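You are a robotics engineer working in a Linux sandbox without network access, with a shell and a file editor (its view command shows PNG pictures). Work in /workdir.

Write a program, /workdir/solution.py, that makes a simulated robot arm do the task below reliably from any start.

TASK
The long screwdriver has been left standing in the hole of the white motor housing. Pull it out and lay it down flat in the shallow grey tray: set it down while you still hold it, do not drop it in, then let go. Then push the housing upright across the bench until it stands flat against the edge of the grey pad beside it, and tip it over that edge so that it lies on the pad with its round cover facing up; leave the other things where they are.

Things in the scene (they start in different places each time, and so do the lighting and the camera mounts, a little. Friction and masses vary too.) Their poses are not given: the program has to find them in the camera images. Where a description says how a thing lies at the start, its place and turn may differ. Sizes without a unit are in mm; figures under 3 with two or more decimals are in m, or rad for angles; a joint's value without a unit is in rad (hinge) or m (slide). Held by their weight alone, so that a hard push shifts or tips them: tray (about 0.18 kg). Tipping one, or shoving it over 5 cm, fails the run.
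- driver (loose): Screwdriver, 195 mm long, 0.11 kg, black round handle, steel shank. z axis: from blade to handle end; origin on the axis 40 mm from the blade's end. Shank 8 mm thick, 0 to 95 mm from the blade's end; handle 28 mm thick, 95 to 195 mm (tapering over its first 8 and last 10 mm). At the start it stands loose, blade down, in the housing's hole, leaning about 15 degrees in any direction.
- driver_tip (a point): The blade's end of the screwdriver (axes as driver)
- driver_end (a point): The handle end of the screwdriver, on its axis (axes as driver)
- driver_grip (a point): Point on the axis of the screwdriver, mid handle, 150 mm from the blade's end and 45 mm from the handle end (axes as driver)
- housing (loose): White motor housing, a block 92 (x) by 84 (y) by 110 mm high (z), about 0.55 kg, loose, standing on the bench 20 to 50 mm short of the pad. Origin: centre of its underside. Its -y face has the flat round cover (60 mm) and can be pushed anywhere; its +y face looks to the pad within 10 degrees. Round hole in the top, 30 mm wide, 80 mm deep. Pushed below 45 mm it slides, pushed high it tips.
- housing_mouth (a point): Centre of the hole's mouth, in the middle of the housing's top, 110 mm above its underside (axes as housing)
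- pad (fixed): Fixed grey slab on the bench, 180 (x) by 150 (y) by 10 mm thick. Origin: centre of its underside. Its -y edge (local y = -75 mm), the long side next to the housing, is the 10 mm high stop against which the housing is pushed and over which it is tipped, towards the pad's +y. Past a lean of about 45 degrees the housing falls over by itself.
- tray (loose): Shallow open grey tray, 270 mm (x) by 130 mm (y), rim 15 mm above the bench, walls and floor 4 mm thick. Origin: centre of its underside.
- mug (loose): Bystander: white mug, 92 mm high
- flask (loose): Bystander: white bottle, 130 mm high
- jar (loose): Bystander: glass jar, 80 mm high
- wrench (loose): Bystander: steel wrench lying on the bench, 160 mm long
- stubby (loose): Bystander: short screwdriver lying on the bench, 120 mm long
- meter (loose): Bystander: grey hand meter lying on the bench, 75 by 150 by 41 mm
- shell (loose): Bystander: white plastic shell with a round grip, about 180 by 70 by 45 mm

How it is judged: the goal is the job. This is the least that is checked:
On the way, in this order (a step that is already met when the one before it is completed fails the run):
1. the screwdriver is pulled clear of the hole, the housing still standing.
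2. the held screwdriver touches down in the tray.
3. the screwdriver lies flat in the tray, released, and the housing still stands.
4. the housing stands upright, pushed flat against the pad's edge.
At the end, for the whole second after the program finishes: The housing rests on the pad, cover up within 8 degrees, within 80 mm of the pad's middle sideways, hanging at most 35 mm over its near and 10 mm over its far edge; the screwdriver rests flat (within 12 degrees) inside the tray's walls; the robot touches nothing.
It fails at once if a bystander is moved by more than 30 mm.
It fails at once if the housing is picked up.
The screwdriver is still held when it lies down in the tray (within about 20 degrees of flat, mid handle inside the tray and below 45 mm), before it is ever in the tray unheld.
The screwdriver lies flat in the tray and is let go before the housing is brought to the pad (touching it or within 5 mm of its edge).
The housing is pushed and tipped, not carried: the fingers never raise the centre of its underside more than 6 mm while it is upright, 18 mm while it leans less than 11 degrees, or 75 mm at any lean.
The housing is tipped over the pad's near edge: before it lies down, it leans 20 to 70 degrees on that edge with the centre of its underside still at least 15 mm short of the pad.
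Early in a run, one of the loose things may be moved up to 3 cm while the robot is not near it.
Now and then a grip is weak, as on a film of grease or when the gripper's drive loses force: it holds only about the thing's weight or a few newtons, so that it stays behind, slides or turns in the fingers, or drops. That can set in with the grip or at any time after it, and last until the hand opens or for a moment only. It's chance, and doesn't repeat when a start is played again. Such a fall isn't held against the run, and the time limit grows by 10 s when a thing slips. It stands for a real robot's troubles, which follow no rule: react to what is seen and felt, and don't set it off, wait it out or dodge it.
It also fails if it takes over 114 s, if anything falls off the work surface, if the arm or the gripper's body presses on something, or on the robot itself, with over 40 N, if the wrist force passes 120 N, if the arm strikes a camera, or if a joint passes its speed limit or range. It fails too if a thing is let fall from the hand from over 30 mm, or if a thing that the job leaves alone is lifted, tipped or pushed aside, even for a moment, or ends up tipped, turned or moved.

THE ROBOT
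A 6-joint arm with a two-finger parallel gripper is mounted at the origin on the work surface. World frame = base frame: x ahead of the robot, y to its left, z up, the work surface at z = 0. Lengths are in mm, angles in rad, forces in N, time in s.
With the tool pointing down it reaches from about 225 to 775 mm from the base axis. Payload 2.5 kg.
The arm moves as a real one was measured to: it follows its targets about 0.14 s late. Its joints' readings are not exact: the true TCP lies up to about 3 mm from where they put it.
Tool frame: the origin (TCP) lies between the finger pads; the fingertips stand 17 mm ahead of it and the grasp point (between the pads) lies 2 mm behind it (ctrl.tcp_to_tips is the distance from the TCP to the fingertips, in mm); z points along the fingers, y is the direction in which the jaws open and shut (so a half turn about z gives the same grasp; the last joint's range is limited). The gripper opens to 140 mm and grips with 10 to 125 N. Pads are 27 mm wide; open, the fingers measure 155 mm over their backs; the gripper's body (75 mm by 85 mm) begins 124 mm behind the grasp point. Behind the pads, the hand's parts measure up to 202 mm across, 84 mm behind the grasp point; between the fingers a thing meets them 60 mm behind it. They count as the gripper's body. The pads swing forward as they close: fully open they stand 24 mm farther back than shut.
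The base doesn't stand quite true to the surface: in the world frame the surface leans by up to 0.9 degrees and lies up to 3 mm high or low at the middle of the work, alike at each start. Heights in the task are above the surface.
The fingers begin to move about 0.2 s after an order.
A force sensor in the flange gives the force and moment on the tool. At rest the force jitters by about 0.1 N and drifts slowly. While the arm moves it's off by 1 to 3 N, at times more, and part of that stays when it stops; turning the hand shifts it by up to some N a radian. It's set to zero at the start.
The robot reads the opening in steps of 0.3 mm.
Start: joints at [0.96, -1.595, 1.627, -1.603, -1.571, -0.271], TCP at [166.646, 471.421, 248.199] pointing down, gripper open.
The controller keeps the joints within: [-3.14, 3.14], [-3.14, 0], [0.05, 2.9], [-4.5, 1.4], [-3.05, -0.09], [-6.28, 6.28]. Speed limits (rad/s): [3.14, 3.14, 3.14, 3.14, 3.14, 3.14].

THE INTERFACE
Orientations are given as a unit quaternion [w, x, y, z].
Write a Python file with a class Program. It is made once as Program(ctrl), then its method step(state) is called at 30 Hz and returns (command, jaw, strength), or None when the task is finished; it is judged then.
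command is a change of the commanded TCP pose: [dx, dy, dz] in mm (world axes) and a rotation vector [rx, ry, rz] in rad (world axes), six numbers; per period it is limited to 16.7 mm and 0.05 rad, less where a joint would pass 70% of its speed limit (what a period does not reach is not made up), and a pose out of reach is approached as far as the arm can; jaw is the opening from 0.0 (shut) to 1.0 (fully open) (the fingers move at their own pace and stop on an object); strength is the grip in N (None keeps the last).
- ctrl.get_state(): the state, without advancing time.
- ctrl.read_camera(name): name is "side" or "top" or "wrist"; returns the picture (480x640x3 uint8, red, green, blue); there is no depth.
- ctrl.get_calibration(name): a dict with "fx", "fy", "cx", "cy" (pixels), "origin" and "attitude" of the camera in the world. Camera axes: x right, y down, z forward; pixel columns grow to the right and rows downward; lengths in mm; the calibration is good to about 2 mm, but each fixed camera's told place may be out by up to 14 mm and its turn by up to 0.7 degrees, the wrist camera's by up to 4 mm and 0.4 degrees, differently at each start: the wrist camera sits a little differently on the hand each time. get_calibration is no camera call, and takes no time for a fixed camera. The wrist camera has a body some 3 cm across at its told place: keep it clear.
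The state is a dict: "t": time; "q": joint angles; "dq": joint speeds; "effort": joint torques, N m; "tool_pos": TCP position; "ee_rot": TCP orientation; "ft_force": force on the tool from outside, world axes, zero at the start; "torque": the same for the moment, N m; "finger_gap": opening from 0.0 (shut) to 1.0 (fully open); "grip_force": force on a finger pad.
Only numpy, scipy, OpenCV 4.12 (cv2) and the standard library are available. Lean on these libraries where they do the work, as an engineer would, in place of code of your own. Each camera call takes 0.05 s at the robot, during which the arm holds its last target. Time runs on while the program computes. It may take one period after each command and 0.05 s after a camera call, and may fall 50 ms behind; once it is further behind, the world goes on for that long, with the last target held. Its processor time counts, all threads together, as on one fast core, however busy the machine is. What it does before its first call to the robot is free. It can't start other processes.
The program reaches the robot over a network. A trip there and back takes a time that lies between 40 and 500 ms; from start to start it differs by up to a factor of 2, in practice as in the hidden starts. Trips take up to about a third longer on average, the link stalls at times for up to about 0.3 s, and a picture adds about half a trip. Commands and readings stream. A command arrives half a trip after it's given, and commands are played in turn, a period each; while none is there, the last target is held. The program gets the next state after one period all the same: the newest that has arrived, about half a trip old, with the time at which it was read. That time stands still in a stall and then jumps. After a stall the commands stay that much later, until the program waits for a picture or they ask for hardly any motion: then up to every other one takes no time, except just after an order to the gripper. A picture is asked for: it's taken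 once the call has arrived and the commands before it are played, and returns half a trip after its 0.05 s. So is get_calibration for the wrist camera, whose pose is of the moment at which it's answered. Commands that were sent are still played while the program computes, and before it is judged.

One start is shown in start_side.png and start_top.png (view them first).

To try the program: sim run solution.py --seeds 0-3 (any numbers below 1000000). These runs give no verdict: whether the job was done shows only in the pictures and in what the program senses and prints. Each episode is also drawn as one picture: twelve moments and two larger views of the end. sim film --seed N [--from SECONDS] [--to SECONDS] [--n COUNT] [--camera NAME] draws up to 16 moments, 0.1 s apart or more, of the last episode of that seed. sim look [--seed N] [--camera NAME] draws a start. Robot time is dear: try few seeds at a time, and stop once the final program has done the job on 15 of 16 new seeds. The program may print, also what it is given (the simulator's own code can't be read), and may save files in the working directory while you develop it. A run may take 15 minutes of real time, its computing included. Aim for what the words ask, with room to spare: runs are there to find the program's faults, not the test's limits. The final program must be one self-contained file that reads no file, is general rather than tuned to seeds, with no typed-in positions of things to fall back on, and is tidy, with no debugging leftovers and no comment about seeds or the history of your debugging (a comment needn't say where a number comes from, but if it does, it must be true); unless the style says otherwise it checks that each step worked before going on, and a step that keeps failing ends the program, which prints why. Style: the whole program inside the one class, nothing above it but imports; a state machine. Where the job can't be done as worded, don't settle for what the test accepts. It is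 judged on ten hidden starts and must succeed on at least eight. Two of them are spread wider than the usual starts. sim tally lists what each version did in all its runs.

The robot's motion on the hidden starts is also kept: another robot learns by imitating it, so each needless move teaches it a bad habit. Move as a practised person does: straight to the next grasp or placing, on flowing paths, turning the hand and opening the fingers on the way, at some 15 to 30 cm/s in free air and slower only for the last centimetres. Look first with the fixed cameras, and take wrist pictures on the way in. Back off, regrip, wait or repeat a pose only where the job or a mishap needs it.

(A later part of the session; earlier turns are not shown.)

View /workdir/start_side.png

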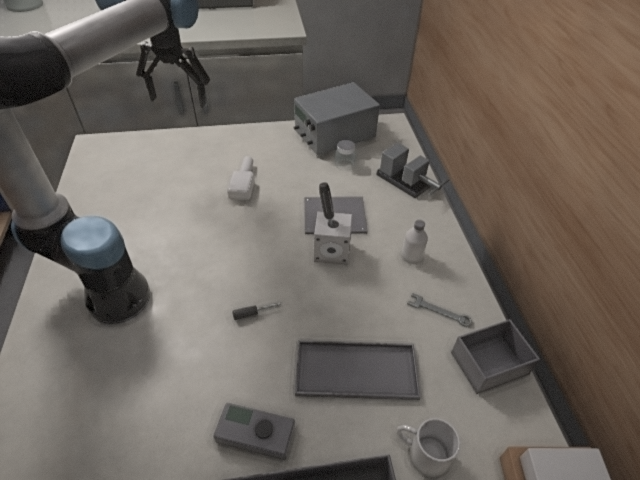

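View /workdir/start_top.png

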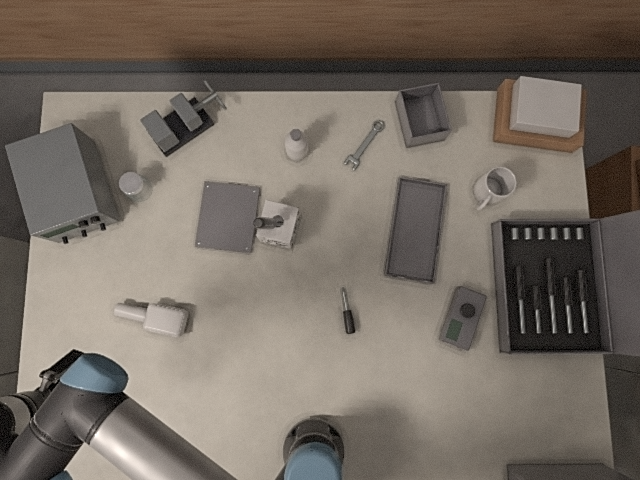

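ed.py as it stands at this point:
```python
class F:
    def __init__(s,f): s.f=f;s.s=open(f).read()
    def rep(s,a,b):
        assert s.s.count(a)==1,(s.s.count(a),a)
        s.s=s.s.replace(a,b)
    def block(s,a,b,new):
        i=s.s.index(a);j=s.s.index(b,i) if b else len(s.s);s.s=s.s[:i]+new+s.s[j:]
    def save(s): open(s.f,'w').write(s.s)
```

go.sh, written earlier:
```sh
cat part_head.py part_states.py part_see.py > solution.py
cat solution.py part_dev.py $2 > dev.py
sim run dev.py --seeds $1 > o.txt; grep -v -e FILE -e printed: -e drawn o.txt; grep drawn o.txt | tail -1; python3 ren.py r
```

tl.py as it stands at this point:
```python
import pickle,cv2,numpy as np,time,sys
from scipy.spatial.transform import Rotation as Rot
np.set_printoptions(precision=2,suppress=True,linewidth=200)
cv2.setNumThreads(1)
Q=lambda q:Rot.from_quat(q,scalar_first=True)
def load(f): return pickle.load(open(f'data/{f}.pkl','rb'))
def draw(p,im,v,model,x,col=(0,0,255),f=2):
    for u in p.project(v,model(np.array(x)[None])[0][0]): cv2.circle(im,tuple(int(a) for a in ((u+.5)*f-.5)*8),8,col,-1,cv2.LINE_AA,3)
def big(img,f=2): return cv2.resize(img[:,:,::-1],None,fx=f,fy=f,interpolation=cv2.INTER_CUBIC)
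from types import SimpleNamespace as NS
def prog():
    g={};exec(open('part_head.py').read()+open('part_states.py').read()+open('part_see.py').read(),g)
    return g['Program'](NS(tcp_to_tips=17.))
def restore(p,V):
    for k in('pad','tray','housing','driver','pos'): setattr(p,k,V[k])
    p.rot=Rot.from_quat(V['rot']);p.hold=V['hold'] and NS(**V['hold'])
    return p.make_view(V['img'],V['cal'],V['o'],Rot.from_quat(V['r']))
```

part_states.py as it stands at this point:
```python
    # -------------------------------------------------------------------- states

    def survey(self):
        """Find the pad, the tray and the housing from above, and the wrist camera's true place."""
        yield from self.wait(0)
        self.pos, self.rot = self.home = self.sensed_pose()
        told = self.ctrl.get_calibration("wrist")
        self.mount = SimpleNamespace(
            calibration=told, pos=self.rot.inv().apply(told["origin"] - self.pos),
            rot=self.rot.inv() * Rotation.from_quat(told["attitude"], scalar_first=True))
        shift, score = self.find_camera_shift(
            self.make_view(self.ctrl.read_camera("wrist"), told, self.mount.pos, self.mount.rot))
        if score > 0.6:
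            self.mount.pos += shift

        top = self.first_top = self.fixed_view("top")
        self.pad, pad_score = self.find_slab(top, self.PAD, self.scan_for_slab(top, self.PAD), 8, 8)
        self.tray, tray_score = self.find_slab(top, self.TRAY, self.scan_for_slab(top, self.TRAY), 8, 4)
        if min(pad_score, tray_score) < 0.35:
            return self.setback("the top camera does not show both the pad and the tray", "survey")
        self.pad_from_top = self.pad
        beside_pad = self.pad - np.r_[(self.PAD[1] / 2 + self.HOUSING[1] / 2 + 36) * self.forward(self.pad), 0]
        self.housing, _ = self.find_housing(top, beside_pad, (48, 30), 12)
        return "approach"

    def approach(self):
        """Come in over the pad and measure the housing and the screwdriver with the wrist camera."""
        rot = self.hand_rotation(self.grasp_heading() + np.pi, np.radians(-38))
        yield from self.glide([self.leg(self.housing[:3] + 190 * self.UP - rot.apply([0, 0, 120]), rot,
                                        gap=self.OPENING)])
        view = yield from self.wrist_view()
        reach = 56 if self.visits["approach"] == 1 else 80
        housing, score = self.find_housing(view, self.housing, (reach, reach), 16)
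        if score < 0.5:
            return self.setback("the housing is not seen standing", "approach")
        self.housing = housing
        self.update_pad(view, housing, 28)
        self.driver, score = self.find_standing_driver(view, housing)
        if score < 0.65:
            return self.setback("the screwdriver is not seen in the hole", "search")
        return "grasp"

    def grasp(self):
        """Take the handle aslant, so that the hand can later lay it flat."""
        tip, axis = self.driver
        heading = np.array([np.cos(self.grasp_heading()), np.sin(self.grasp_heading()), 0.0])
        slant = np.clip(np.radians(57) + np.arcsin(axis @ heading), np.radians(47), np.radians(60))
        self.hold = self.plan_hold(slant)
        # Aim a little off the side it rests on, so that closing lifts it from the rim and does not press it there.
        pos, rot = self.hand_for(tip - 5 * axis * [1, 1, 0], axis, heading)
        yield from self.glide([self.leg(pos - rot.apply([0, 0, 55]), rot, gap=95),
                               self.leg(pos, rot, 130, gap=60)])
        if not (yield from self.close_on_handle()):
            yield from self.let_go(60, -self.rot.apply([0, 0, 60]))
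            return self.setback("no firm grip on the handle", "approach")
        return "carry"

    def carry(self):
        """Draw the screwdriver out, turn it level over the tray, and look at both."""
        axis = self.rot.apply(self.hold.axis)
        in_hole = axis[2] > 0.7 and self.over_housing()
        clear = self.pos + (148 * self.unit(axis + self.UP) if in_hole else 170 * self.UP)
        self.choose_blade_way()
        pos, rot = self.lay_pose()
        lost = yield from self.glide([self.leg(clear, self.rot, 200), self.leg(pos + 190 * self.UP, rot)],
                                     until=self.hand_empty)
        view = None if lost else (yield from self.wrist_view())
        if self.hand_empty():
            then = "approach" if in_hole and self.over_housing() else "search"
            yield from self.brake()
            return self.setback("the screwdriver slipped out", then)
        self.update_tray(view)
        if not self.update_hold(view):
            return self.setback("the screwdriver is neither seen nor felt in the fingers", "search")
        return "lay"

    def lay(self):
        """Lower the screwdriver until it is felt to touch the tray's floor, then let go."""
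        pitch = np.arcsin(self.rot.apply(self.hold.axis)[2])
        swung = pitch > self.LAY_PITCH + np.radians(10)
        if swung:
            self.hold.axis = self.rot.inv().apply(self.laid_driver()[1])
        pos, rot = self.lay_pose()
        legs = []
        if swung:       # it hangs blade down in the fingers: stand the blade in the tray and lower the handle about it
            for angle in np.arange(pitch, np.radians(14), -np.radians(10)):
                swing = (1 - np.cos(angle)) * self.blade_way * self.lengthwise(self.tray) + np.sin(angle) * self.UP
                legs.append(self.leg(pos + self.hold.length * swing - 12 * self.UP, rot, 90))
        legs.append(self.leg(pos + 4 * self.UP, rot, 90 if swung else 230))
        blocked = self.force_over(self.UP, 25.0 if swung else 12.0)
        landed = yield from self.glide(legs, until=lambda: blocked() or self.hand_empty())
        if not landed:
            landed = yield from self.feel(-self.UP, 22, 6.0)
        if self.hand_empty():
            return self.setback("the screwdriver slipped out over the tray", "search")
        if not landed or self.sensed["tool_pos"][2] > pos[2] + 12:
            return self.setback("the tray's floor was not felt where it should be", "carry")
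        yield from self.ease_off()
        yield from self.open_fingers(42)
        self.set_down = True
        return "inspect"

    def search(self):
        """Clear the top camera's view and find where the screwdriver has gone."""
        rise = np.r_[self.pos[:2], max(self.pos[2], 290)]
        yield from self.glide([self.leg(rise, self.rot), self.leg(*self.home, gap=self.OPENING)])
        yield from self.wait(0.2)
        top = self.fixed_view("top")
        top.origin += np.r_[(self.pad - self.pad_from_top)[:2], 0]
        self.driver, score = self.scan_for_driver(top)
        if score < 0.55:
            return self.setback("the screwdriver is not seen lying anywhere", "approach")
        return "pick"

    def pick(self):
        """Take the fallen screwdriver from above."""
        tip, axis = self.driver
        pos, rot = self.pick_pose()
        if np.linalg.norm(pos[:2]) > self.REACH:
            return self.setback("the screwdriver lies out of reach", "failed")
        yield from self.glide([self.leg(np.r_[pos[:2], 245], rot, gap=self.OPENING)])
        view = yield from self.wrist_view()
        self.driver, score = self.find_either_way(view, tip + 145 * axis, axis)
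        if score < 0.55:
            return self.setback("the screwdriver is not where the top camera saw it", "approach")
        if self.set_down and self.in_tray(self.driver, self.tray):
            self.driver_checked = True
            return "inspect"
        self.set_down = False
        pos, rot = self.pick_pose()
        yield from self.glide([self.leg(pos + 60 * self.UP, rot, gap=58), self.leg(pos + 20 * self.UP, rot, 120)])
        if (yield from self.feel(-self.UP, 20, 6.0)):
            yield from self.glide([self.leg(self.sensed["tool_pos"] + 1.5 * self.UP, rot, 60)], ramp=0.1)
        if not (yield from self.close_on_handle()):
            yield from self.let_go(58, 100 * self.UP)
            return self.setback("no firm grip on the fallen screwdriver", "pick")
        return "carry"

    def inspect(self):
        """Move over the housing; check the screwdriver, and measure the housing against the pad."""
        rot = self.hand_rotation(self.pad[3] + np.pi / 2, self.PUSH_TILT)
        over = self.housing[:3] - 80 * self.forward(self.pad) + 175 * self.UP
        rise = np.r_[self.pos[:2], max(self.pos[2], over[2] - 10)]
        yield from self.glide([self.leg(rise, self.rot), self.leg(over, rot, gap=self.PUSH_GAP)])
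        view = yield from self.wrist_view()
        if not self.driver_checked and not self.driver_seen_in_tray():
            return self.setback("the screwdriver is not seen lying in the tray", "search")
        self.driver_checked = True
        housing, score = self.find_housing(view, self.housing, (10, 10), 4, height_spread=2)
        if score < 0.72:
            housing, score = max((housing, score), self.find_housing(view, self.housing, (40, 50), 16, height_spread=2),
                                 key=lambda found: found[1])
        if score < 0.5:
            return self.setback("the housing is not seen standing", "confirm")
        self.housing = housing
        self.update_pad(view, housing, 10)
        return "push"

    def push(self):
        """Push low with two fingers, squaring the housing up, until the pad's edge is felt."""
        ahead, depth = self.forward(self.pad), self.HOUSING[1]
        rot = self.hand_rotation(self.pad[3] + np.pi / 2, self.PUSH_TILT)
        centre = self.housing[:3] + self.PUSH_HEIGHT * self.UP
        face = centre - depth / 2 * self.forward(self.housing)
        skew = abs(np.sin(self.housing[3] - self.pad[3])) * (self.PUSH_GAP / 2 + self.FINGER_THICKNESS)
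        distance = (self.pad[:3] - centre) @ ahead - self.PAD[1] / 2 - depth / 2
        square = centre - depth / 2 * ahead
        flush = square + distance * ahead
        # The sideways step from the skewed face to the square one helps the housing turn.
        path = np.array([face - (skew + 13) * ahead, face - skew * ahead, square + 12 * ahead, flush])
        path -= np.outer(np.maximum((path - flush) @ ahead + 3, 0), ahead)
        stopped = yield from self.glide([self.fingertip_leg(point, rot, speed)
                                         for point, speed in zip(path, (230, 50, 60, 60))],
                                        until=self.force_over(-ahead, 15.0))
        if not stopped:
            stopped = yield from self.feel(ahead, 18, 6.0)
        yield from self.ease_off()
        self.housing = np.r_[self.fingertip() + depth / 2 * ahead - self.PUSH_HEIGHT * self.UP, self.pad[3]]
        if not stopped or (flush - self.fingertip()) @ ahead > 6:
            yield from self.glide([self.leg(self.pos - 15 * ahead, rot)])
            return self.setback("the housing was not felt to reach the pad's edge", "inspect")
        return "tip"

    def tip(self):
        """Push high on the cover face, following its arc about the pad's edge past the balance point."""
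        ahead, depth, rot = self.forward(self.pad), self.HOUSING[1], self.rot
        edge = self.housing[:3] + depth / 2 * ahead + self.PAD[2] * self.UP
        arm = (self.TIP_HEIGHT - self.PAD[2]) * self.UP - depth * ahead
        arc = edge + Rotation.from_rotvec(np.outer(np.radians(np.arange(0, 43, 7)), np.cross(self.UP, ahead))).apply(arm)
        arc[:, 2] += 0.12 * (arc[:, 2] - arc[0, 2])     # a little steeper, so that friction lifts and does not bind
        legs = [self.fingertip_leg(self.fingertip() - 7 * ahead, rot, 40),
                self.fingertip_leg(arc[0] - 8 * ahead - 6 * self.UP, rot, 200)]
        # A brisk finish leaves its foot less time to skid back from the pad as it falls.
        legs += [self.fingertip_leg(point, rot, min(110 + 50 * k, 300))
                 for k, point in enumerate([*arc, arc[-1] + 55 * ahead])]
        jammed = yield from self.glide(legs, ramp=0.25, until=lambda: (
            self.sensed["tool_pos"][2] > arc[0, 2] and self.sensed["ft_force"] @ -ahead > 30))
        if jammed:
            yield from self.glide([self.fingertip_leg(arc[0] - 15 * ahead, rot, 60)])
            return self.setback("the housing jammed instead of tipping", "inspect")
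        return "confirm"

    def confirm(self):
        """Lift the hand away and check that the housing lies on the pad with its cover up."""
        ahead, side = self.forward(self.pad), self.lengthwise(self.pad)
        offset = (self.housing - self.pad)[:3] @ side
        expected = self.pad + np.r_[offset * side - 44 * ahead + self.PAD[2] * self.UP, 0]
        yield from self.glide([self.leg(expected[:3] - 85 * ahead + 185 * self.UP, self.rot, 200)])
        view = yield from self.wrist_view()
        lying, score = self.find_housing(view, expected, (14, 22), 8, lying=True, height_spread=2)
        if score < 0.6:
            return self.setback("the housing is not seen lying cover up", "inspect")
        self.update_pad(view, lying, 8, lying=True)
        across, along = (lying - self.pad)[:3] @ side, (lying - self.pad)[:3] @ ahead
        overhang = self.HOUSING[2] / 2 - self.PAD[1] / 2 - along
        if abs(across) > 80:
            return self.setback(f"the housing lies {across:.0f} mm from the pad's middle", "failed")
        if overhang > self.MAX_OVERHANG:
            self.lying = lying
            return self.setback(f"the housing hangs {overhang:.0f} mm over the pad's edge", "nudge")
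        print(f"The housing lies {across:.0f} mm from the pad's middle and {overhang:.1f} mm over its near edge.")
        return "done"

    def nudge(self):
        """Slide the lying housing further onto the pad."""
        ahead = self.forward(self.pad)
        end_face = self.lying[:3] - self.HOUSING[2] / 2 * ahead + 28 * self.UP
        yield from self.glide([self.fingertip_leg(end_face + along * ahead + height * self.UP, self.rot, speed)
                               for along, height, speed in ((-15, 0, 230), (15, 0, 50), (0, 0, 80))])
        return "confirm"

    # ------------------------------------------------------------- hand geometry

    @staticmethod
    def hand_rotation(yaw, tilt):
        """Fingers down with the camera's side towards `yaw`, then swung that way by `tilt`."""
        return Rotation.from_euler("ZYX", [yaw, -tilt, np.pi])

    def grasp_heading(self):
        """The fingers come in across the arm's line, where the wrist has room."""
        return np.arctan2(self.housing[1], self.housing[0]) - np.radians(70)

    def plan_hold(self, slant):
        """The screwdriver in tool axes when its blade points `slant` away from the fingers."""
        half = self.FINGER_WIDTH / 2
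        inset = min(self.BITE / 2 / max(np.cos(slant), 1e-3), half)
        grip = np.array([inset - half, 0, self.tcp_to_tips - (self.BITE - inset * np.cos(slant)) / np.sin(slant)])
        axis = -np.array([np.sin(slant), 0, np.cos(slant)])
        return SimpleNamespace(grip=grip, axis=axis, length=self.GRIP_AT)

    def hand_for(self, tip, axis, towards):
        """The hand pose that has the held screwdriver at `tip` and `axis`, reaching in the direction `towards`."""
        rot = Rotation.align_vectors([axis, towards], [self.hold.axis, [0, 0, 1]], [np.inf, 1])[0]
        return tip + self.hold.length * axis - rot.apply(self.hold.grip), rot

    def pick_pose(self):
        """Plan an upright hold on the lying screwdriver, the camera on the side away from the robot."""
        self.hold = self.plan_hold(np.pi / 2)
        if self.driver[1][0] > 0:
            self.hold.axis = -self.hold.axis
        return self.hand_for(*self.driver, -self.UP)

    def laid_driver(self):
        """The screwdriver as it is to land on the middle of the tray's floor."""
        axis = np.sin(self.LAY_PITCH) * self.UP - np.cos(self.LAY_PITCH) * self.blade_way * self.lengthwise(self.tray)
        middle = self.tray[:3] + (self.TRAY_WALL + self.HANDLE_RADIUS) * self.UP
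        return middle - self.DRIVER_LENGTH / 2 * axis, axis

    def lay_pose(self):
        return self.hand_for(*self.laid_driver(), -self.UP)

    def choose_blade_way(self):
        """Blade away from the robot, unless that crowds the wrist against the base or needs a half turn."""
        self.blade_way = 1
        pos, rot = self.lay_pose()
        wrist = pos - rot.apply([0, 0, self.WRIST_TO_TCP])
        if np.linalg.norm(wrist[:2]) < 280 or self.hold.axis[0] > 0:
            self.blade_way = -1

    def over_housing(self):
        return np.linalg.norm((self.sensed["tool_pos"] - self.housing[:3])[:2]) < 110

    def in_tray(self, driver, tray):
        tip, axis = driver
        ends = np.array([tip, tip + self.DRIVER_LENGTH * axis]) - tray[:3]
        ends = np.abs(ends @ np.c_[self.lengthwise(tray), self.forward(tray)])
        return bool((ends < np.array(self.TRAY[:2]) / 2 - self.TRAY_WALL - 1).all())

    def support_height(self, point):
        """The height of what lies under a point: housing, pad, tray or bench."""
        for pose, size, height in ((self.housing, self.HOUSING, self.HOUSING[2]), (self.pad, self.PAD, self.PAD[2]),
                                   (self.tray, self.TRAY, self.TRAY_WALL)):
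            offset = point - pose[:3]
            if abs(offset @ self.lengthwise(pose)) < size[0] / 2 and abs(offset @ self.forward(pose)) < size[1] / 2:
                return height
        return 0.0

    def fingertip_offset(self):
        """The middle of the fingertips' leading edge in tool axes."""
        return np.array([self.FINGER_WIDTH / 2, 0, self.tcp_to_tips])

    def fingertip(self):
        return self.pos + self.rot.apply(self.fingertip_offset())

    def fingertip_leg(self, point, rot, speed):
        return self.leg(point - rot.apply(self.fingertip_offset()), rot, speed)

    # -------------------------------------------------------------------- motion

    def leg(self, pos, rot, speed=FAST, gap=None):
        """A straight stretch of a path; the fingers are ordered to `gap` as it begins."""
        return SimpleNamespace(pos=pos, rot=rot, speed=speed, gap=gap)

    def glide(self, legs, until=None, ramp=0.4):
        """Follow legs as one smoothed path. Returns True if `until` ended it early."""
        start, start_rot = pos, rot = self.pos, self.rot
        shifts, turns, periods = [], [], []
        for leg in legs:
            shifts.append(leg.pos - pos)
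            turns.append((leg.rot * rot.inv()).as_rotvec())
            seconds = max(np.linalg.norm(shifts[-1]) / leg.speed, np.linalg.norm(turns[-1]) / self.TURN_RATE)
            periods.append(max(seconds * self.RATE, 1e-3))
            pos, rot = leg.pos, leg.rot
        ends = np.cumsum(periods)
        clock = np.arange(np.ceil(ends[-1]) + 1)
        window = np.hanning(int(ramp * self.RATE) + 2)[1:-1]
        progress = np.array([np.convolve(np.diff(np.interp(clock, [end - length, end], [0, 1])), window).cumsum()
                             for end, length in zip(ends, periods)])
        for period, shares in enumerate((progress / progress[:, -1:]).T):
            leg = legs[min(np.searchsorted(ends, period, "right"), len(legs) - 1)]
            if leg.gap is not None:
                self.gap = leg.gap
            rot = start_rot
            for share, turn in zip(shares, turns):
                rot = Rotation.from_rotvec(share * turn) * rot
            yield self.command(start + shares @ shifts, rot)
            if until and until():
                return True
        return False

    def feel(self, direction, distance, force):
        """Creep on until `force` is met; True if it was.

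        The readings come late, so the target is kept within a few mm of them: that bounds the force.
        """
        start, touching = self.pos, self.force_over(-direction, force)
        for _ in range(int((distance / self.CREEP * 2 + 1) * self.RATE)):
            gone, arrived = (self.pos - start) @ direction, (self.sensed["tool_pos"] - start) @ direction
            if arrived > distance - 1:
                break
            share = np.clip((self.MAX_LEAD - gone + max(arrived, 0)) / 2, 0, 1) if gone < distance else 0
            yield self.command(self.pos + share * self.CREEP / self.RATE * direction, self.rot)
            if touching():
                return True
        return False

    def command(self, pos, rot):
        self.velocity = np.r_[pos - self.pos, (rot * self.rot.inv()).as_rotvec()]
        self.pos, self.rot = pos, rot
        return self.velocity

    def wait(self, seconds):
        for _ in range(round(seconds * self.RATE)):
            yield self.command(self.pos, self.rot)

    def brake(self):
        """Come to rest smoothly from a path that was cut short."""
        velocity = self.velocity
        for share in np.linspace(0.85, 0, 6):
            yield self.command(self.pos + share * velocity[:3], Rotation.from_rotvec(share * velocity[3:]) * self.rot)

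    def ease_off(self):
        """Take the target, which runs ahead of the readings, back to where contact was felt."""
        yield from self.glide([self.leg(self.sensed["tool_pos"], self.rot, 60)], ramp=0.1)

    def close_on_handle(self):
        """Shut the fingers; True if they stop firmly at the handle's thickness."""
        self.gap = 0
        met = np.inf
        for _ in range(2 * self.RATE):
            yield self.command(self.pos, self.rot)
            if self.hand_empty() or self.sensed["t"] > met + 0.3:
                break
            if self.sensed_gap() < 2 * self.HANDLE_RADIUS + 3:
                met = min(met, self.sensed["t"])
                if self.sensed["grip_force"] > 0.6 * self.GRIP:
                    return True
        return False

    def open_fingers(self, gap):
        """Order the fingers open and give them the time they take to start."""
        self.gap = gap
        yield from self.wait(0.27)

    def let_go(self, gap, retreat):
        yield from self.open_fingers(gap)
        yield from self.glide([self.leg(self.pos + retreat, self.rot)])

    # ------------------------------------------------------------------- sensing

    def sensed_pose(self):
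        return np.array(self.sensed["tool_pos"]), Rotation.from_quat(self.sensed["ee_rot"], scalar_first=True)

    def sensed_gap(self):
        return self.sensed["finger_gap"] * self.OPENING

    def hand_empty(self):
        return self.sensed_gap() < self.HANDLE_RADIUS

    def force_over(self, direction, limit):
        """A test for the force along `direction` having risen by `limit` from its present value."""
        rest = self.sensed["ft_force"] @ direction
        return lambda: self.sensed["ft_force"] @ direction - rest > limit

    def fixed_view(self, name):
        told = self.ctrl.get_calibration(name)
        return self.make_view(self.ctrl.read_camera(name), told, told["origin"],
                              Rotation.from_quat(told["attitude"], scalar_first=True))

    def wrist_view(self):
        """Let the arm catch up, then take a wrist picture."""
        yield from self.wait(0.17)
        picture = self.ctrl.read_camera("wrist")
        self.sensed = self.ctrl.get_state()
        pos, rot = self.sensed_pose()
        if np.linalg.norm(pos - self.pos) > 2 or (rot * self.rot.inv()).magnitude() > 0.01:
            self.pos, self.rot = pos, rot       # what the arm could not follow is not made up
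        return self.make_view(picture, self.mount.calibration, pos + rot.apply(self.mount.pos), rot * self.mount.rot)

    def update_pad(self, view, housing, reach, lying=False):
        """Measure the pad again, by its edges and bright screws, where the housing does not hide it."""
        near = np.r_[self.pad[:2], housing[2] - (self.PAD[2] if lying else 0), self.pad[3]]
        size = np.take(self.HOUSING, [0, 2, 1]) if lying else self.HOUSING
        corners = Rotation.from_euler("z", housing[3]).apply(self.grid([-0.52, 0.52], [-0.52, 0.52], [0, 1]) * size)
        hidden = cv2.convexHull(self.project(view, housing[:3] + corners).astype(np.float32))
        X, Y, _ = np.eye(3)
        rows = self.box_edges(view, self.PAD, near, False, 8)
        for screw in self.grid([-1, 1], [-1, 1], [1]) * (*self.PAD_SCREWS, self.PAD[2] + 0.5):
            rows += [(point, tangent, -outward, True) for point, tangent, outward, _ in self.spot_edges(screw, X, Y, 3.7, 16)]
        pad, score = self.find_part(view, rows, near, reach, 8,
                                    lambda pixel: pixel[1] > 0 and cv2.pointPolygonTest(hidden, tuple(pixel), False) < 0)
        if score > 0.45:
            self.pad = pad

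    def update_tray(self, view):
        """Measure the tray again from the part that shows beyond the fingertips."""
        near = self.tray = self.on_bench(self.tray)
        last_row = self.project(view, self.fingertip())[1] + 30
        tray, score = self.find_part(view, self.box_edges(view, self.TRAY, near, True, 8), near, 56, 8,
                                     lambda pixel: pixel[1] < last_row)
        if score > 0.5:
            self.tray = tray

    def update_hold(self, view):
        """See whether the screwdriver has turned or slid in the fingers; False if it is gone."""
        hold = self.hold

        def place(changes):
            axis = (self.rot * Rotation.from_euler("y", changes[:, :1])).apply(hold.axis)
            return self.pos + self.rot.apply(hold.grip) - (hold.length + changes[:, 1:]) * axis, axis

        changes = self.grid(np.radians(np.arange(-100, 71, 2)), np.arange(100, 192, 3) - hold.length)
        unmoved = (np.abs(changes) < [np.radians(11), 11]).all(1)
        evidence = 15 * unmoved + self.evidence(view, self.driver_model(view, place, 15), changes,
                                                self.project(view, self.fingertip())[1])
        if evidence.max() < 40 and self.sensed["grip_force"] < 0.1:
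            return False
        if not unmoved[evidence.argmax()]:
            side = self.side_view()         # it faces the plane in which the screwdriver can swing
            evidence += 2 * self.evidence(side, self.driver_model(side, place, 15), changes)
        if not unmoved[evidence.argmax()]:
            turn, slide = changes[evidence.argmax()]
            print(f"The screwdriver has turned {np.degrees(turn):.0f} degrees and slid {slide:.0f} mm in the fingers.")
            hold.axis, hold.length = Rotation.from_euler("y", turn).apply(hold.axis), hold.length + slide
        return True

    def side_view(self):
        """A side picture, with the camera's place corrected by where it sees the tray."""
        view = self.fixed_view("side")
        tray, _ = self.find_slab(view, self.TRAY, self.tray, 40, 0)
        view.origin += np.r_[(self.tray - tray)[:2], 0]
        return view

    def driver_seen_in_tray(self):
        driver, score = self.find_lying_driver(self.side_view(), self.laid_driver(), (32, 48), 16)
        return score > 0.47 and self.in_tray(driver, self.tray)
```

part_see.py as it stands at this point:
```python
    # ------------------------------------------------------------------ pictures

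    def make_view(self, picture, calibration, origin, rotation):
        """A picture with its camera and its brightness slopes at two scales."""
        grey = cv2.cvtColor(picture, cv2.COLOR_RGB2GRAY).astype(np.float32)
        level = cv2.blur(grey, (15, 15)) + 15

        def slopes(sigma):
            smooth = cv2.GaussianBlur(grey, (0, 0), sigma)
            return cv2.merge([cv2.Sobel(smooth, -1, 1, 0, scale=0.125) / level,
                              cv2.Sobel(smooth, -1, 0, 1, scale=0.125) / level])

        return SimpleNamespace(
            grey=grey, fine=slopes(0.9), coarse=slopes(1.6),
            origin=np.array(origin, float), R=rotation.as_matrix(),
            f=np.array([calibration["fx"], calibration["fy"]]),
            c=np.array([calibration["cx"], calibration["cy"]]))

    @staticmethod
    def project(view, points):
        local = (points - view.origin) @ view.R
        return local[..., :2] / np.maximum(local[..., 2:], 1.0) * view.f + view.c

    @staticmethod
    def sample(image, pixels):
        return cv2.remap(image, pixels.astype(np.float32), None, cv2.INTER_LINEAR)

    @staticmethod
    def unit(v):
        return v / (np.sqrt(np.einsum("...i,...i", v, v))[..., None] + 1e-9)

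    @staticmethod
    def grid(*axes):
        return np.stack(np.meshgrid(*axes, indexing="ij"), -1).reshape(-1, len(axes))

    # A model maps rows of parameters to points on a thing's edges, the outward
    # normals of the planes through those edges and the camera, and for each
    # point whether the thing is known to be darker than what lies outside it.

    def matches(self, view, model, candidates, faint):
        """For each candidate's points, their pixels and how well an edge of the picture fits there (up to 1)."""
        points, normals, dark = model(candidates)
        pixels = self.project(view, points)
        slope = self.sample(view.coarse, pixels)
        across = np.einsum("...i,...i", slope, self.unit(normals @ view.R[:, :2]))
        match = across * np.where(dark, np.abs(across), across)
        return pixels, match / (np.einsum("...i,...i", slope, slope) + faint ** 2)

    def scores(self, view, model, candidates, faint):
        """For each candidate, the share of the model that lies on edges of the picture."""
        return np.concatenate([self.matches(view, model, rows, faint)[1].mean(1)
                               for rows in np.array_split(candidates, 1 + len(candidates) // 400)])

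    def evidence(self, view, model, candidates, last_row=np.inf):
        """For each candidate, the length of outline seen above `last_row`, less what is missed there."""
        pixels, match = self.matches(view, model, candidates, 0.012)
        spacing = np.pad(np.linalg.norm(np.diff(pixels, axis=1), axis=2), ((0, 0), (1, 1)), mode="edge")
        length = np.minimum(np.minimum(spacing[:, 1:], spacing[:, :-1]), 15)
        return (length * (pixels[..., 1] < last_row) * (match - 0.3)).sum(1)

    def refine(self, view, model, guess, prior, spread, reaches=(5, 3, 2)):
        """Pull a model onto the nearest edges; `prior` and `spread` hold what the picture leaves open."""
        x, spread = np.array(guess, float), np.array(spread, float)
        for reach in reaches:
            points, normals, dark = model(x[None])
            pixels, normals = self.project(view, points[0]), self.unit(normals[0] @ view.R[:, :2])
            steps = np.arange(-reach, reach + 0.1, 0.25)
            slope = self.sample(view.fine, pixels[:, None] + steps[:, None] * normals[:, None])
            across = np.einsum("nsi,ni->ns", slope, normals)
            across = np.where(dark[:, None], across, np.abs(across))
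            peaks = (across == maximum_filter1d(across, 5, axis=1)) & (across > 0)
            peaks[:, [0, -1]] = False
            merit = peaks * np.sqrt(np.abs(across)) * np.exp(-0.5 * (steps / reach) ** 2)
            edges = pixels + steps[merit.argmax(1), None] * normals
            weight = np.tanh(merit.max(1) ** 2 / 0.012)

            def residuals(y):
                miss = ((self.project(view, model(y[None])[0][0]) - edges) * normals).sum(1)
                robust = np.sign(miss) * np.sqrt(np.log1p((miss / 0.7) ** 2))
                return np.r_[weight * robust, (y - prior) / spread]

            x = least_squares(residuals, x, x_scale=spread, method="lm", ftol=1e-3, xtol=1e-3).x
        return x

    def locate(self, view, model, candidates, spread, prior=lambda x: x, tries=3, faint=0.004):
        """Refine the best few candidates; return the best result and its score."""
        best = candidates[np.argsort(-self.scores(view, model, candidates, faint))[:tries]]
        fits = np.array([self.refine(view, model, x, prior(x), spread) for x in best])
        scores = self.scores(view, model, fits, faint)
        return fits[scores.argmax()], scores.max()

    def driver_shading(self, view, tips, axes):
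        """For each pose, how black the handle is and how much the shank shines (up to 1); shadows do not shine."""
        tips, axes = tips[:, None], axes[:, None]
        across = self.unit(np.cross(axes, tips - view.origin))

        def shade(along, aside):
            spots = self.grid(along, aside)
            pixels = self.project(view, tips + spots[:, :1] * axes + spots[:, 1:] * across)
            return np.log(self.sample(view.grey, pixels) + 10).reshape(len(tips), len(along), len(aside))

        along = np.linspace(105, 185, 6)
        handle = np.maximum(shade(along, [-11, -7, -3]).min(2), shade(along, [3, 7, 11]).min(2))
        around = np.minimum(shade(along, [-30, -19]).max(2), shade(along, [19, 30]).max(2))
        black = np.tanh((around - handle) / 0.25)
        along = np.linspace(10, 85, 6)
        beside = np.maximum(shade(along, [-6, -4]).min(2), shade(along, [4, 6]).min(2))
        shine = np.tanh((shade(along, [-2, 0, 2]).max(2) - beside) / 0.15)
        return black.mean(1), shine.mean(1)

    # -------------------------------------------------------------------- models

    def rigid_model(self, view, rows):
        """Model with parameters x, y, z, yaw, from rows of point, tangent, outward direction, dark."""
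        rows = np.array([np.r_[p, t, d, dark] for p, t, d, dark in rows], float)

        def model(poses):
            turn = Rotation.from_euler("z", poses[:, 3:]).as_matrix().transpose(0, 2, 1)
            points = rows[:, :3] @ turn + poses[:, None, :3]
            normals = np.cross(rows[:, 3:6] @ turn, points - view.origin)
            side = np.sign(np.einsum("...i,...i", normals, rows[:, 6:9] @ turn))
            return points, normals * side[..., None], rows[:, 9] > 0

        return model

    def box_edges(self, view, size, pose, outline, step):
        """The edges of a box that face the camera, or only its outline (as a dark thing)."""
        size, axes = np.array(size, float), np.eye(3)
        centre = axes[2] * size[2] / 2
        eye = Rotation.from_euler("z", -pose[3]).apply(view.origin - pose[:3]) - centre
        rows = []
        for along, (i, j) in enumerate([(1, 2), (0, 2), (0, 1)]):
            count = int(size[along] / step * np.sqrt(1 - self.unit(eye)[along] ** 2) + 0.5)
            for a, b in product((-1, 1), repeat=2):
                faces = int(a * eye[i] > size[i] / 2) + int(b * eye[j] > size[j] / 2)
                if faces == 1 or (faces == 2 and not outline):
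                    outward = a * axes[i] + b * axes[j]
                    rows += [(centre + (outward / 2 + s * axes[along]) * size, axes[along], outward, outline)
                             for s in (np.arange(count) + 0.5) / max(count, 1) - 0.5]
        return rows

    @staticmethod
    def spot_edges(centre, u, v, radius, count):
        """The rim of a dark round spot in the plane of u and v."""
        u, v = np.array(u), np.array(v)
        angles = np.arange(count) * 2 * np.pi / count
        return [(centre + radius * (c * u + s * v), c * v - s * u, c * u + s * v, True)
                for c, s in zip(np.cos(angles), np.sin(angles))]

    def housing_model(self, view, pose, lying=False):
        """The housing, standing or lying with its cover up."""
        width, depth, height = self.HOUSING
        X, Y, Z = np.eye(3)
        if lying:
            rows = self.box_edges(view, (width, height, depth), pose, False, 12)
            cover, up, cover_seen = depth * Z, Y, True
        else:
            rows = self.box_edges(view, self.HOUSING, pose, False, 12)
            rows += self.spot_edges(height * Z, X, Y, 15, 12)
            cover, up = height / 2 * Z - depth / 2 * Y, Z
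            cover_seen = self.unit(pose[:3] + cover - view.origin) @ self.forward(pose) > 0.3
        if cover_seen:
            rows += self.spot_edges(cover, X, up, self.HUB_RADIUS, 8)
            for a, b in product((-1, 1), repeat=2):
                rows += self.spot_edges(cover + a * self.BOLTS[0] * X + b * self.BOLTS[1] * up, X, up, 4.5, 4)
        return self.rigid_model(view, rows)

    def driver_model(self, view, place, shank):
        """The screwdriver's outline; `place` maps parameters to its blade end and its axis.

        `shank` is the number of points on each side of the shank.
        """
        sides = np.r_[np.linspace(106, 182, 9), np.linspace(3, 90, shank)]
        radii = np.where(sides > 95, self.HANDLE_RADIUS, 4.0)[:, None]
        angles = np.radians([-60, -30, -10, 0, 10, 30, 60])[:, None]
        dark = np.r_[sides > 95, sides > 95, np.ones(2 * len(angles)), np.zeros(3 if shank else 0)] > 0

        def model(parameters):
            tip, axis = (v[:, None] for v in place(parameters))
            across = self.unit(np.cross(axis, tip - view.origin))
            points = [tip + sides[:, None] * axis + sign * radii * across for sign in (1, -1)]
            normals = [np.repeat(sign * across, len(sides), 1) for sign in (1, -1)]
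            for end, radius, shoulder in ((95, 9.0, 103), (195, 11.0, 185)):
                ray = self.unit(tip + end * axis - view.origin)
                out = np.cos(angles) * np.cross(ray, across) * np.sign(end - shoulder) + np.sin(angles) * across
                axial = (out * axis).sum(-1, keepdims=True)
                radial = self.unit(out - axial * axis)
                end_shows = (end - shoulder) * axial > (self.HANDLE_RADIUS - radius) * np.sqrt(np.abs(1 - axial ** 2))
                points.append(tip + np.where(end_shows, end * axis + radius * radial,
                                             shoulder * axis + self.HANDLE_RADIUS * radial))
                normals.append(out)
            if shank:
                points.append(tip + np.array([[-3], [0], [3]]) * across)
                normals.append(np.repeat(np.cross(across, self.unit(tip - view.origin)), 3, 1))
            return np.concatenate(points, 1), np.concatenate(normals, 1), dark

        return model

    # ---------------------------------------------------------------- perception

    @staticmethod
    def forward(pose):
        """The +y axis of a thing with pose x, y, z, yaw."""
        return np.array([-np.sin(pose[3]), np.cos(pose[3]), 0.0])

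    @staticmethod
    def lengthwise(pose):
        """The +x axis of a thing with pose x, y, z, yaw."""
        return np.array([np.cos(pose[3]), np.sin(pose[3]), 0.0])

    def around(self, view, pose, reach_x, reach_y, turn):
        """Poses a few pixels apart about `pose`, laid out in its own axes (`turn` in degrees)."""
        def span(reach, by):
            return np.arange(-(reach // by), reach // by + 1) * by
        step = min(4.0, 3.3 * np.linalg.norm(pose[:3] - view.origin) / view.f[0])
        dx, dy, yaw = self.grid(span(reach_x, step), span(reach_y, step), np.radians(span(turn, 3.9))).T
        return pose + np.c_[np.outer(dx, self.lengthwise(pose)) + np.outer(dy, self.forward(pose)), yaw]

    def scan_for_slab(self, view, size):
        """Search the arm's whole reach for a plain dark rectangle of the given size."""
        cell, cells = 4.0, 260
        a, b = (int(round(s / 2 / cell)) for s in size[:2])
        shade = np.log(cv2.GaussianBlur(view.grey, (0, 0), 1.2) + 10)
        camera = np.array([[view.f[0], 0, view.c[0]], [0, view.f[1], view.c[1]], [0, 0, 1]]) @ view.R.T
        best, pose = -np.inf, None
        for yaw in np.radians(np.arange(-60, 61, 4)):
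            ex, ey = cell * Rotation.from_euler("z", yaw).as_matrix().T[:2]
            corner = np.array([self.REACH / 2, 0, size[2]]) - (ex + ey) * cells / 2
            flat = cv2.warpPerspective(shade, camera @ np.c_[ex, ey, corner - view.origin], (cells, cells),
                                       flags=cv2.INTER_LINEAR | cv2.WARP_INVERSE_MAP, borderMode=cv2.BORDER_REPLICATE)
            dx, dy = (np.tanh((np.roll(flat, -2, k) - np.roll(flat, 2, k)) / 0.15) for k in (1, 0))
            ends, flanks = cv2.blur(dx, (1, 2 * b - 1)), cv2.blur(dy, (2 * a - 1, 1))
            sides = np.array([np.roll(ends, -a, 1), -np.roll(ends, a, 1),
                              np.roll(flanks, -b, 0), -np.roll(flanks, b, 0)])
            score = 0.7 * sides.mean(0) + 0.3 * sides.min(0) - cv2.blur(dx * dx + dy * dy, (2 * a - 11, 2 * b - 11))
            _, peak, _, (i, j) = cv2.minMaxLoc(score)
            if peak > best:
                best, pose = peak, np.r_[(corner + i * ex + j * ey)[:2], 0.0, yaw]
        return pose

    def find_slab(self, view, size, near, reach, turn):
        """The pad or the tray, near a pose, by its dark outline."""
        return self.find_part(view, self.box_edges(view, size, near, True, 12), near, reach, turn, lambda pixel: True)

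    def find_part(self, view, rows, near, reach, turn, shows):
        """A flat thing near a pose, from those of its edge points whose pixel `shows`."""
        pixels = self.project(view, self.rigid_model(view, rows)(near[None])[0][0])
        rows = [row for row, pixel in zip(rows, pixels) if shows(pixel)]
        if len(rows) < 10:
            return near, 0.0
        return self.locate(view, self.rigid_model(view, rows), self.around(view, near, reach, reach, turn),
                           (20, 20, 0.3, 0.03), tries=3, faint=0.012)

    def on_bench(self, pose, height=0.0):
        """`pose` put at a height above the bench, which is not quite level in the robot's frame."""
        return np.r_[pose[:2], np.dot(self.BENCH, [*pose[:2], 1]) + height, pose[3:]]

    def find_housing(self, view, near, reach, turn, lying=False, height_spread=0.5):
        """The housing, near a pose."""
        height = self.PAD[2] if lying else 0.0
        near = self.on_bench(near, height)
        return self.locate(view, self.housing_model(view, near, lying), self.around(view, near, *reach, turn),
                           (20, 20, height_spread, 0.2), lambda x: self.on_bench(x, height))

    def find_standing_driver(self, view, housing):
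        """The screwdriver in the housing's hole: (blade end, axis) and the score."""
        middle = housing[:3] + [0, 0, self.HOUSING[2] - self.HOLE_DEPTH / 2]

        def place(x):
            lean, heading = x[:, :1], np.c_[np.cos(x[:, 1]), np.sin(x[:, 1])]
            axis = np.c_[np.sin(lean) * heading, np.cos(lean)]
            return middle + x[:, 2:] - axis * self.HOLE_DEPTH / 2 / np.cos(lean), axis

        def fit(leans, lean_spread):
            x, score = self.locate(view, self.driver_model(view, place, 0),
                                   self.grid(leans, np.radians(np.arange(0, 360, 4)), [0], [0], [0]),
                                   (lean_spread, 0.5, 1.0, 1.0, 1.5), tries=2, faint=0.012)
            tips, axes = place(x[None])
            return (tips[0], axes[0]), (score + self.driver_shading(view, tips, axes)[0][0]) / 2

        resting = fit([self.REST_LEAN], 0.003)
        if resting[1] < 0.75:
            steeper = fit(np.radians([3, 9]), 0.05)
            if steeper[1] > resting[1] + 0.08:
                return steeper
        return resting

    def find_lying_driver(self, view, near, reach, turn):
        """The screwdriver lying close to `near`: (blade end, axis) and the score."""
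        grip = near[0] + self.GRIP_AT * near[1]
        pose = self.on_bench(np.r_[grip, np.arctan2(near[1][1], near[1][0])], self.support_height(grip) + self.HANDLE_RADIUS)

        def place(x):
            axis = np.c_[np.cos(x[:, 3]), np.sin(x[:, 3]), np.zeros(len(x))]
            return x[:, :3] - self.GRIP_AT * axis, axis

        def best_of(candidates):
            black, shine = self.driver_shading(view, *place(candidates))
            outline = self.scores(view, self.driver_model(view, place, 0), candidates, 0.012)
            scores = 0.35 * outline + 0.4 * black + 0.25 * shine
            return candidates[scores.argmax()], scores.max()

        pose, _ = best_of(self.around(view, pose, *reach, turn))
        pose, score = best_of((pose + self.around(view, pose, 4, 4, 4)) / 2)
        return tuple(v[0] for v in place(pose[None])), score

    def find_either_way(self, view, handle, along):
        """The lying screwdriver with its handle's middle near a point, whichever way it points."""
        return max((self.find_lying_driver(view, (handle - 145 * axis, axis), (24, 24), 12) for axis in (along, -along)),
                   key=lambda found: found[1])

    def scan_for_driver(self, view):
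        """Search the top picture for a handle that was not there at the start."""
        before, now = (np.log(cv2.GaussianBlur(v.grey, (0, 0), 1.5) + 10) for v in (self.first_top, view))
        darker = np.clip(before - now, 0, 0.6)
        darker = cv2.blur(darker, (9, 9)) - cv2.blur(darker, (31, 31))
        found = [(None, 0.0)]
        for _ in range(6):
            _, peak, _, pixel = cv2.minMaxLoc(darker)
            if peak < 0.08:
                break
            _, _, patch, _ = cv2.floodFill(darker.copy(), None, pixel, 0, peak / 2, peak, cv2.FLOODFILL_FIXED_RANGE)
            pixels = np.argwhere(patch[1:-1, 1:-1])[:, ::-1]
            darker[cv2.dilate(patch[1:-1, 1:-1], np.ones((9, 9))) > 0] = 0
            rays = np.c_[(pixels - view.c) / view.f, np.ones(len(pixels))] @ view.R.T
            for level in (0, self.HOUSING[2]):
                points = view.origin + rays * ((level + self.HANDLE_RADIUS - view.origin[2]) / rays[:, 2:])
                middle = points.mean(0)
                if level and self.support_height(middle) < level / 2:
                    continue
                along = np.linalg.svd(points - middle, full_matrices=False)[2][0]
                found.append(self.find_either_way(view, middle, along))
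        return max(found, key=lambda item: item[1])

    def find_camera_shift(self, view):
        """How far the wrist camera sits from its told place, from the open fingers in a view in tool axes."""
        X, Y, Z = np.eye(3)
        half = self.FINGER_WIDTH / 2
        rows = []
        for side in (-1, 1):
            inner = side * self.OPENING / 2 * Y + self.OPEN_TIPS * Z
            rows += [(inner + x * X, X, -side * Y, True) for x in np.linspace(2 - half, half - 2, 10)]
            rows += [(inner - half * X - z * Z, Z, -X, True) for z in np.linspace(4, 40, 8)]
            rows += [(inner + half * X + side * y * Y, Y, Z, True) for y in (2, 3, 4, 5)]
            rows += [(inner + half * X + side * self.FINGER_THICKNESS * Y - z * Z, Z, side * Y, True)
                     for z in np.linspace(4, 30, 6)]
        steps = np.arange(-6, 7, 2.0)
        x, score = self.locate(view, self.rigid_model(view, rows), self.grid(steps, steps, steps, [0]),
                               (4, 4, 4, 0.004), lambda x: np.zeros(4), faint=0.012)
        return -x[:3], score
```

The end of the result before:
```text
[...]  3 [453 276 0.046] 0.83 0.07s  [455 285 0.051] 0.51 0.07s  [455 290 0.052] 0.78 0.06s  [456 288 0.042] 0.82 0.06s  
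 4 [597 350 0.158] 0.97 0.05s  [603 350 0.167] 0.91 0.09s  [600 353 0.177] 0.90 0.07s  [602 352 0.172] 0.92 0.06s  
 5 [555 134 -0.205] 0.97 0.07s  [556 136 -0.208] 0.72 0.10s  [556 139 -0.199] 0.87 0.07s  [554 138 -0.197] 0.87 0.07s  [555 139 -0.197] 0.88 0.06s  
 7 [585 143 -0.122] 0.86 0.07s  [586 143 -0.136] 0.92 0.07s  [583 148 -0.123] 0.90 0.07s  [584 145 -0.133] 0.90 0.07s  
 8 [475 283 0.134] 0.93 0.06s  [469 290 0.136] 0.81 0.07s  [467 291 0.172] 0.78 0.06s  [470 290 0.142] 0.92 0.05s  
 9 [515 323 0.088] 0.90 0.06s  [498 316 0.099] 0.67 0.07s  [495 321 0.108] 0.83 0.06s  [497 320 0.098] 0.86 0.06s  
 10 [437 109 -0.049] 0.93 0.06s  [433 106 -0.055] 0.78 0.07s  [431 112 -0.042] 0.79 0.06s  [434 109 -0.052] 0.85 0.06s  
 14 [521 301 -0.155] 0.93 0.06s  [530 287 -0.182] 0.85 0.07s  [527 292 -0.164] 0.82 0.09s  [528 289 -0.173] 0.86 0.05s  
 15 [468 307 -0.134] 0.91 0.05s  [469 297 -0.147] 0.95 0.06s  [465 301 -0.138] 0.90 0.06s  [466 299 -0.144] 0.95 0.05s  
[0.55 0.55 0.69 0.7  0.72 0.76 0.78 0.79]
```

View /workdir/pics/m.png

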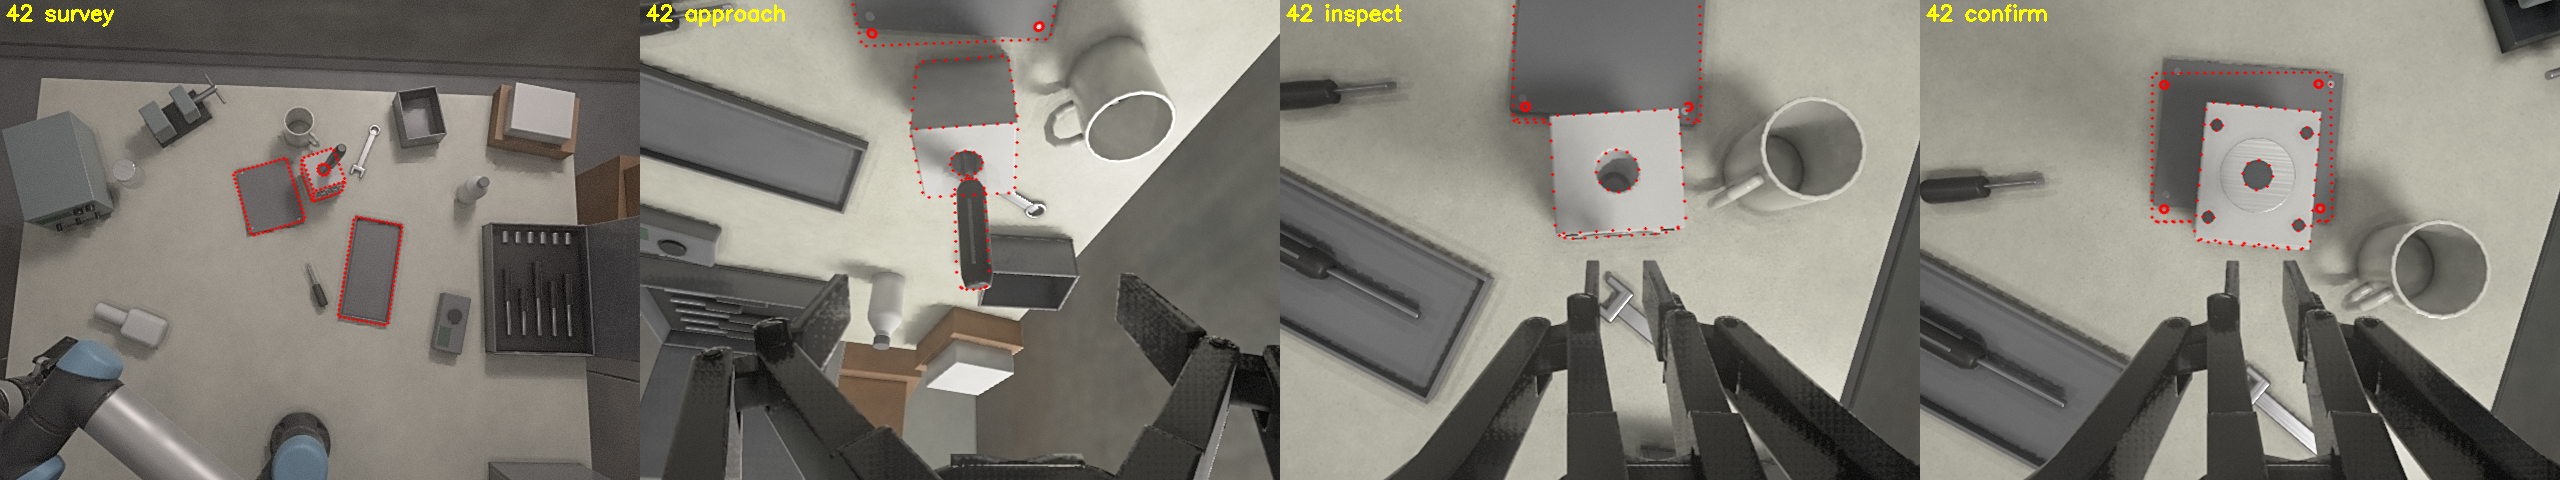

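```bash
cd /workdir; python3 - <<'E'
from ed import F
f=F('part_states.py')
f.block("        pad, score = self.find_part(view, rows, near, reach, 8,","    def update_tray",'''
        def shows(pixel):
            return pixel[1] > 0 and cv2.pointPolygonTest(hidden, tuple(pixel), False) < 0

        kept, turned = (self.find_part(view, rows, near, reach, turn, shows) for turn in (0, 8))
        pad, score = turned if turned[1] > kept[1] + 0.04 else kept
        if score > 0.45:
            self.pad = pad

''')
f.rep('''            rows += [(point, tangent, -outward, True) for point, tangent, outward, _ in self.spot_edges(screw, X, Y, 3.7, 16)]''','''            rows += [(point, tangent, -outward, True)
                     for point, tangent, outward, _ in self.spot_edges(screw, X, Y, 3.7, 16)]''')
f.save()
f=F('part_see.py')
f.rep("(20, 20, 0.3, 0.03), tries=3","(20, 20, 0.3, 0.03 if turn else 0.003), tries=2")
f.save()
E
cat > fG.py <<'E'

Dev=Program
class Program(Dev):
    def tip(s):
        p0=s.pos
        yield from s.glide([s.leg(p0-15*s.forward(s.pad),s.rot,60),s.leg(p0-25*s.forward(s.pad)+[0,0,130],s.rot)])
        v=yield from s.wrist_view()
        h,_=s.find_housing(v,s.housing,(12,8),8,height_spread=2);s.update_pad(v,h,8)
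        print('FLUSH gap %.1f skew %.1f'%((s.pad-h)[:3]@s.forward(s.pad)-117,np.degrees(h[3]-s.pad[3])))
        return 'failed'
E
bash go.sh 1,4,42,62 fG.py | grep -e seed -e FLUSH -e inspect'>' | cut -c1-200
```

```text
seed 1: ran (20.57 s, 0.61 s of it while the program computed)
    14.5 inspect>push  part[ 641.13 -350.26    0.05    0.11]=0.75 housing[502.44 191.54  -3.08   0.02]=0.90 part[494.74 335.01  -3.12   0.15]=0.76 part[494.6  335.    -3.14   0.15]=0.75
    FLUSH gap 0.0 skew -0.1
seed 4: ran (22.23 s, 0.6 s of it while the program computed)
    15.6 inspect>push  part[ 640.8  -173.23    0.05    0.03]=0.93 housing[619.84 210.21  -0.61   0.3 ]=0.83 part[600.85 352.71  -0.8    0.17]=0.88 part[600.36 353.44  -0.76   0.18]=0.88
    FLUSH gap -0.5 skew -0.1
seed 42: ran (23.02 s, 0.49 s of it while the program computed)
    16.2 inspect>push  part[ 460.64 -183.38   -2.88   -0.15]=0.88 housing[678.21 -36.54   1.48   0.38]=0.89 part[629.48 101.78   1.28   0.23]=0.72 part[629.19 101.81   1.33   0.24]=0.70
    FLUSH gap 0.2 skew -0.1
seed 62: ran (21.41 s, 0.62 s of it while the program computed)
    15.1 inspect>push  part[ 423.58 -230.54   -2.81   -0.  ]=0.95 housing[461.19 197.44  -2.65  -0.01]=0.87 part[469.93 337.41  -3.03  -0.11]=0.81 part[469.89 337.46  -3.01  -0.11]=0.81
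    FLUSH gap 0.2 skew 0.2
seed 62 drawn, picture: /workdir/pics/film_116_62.png
```

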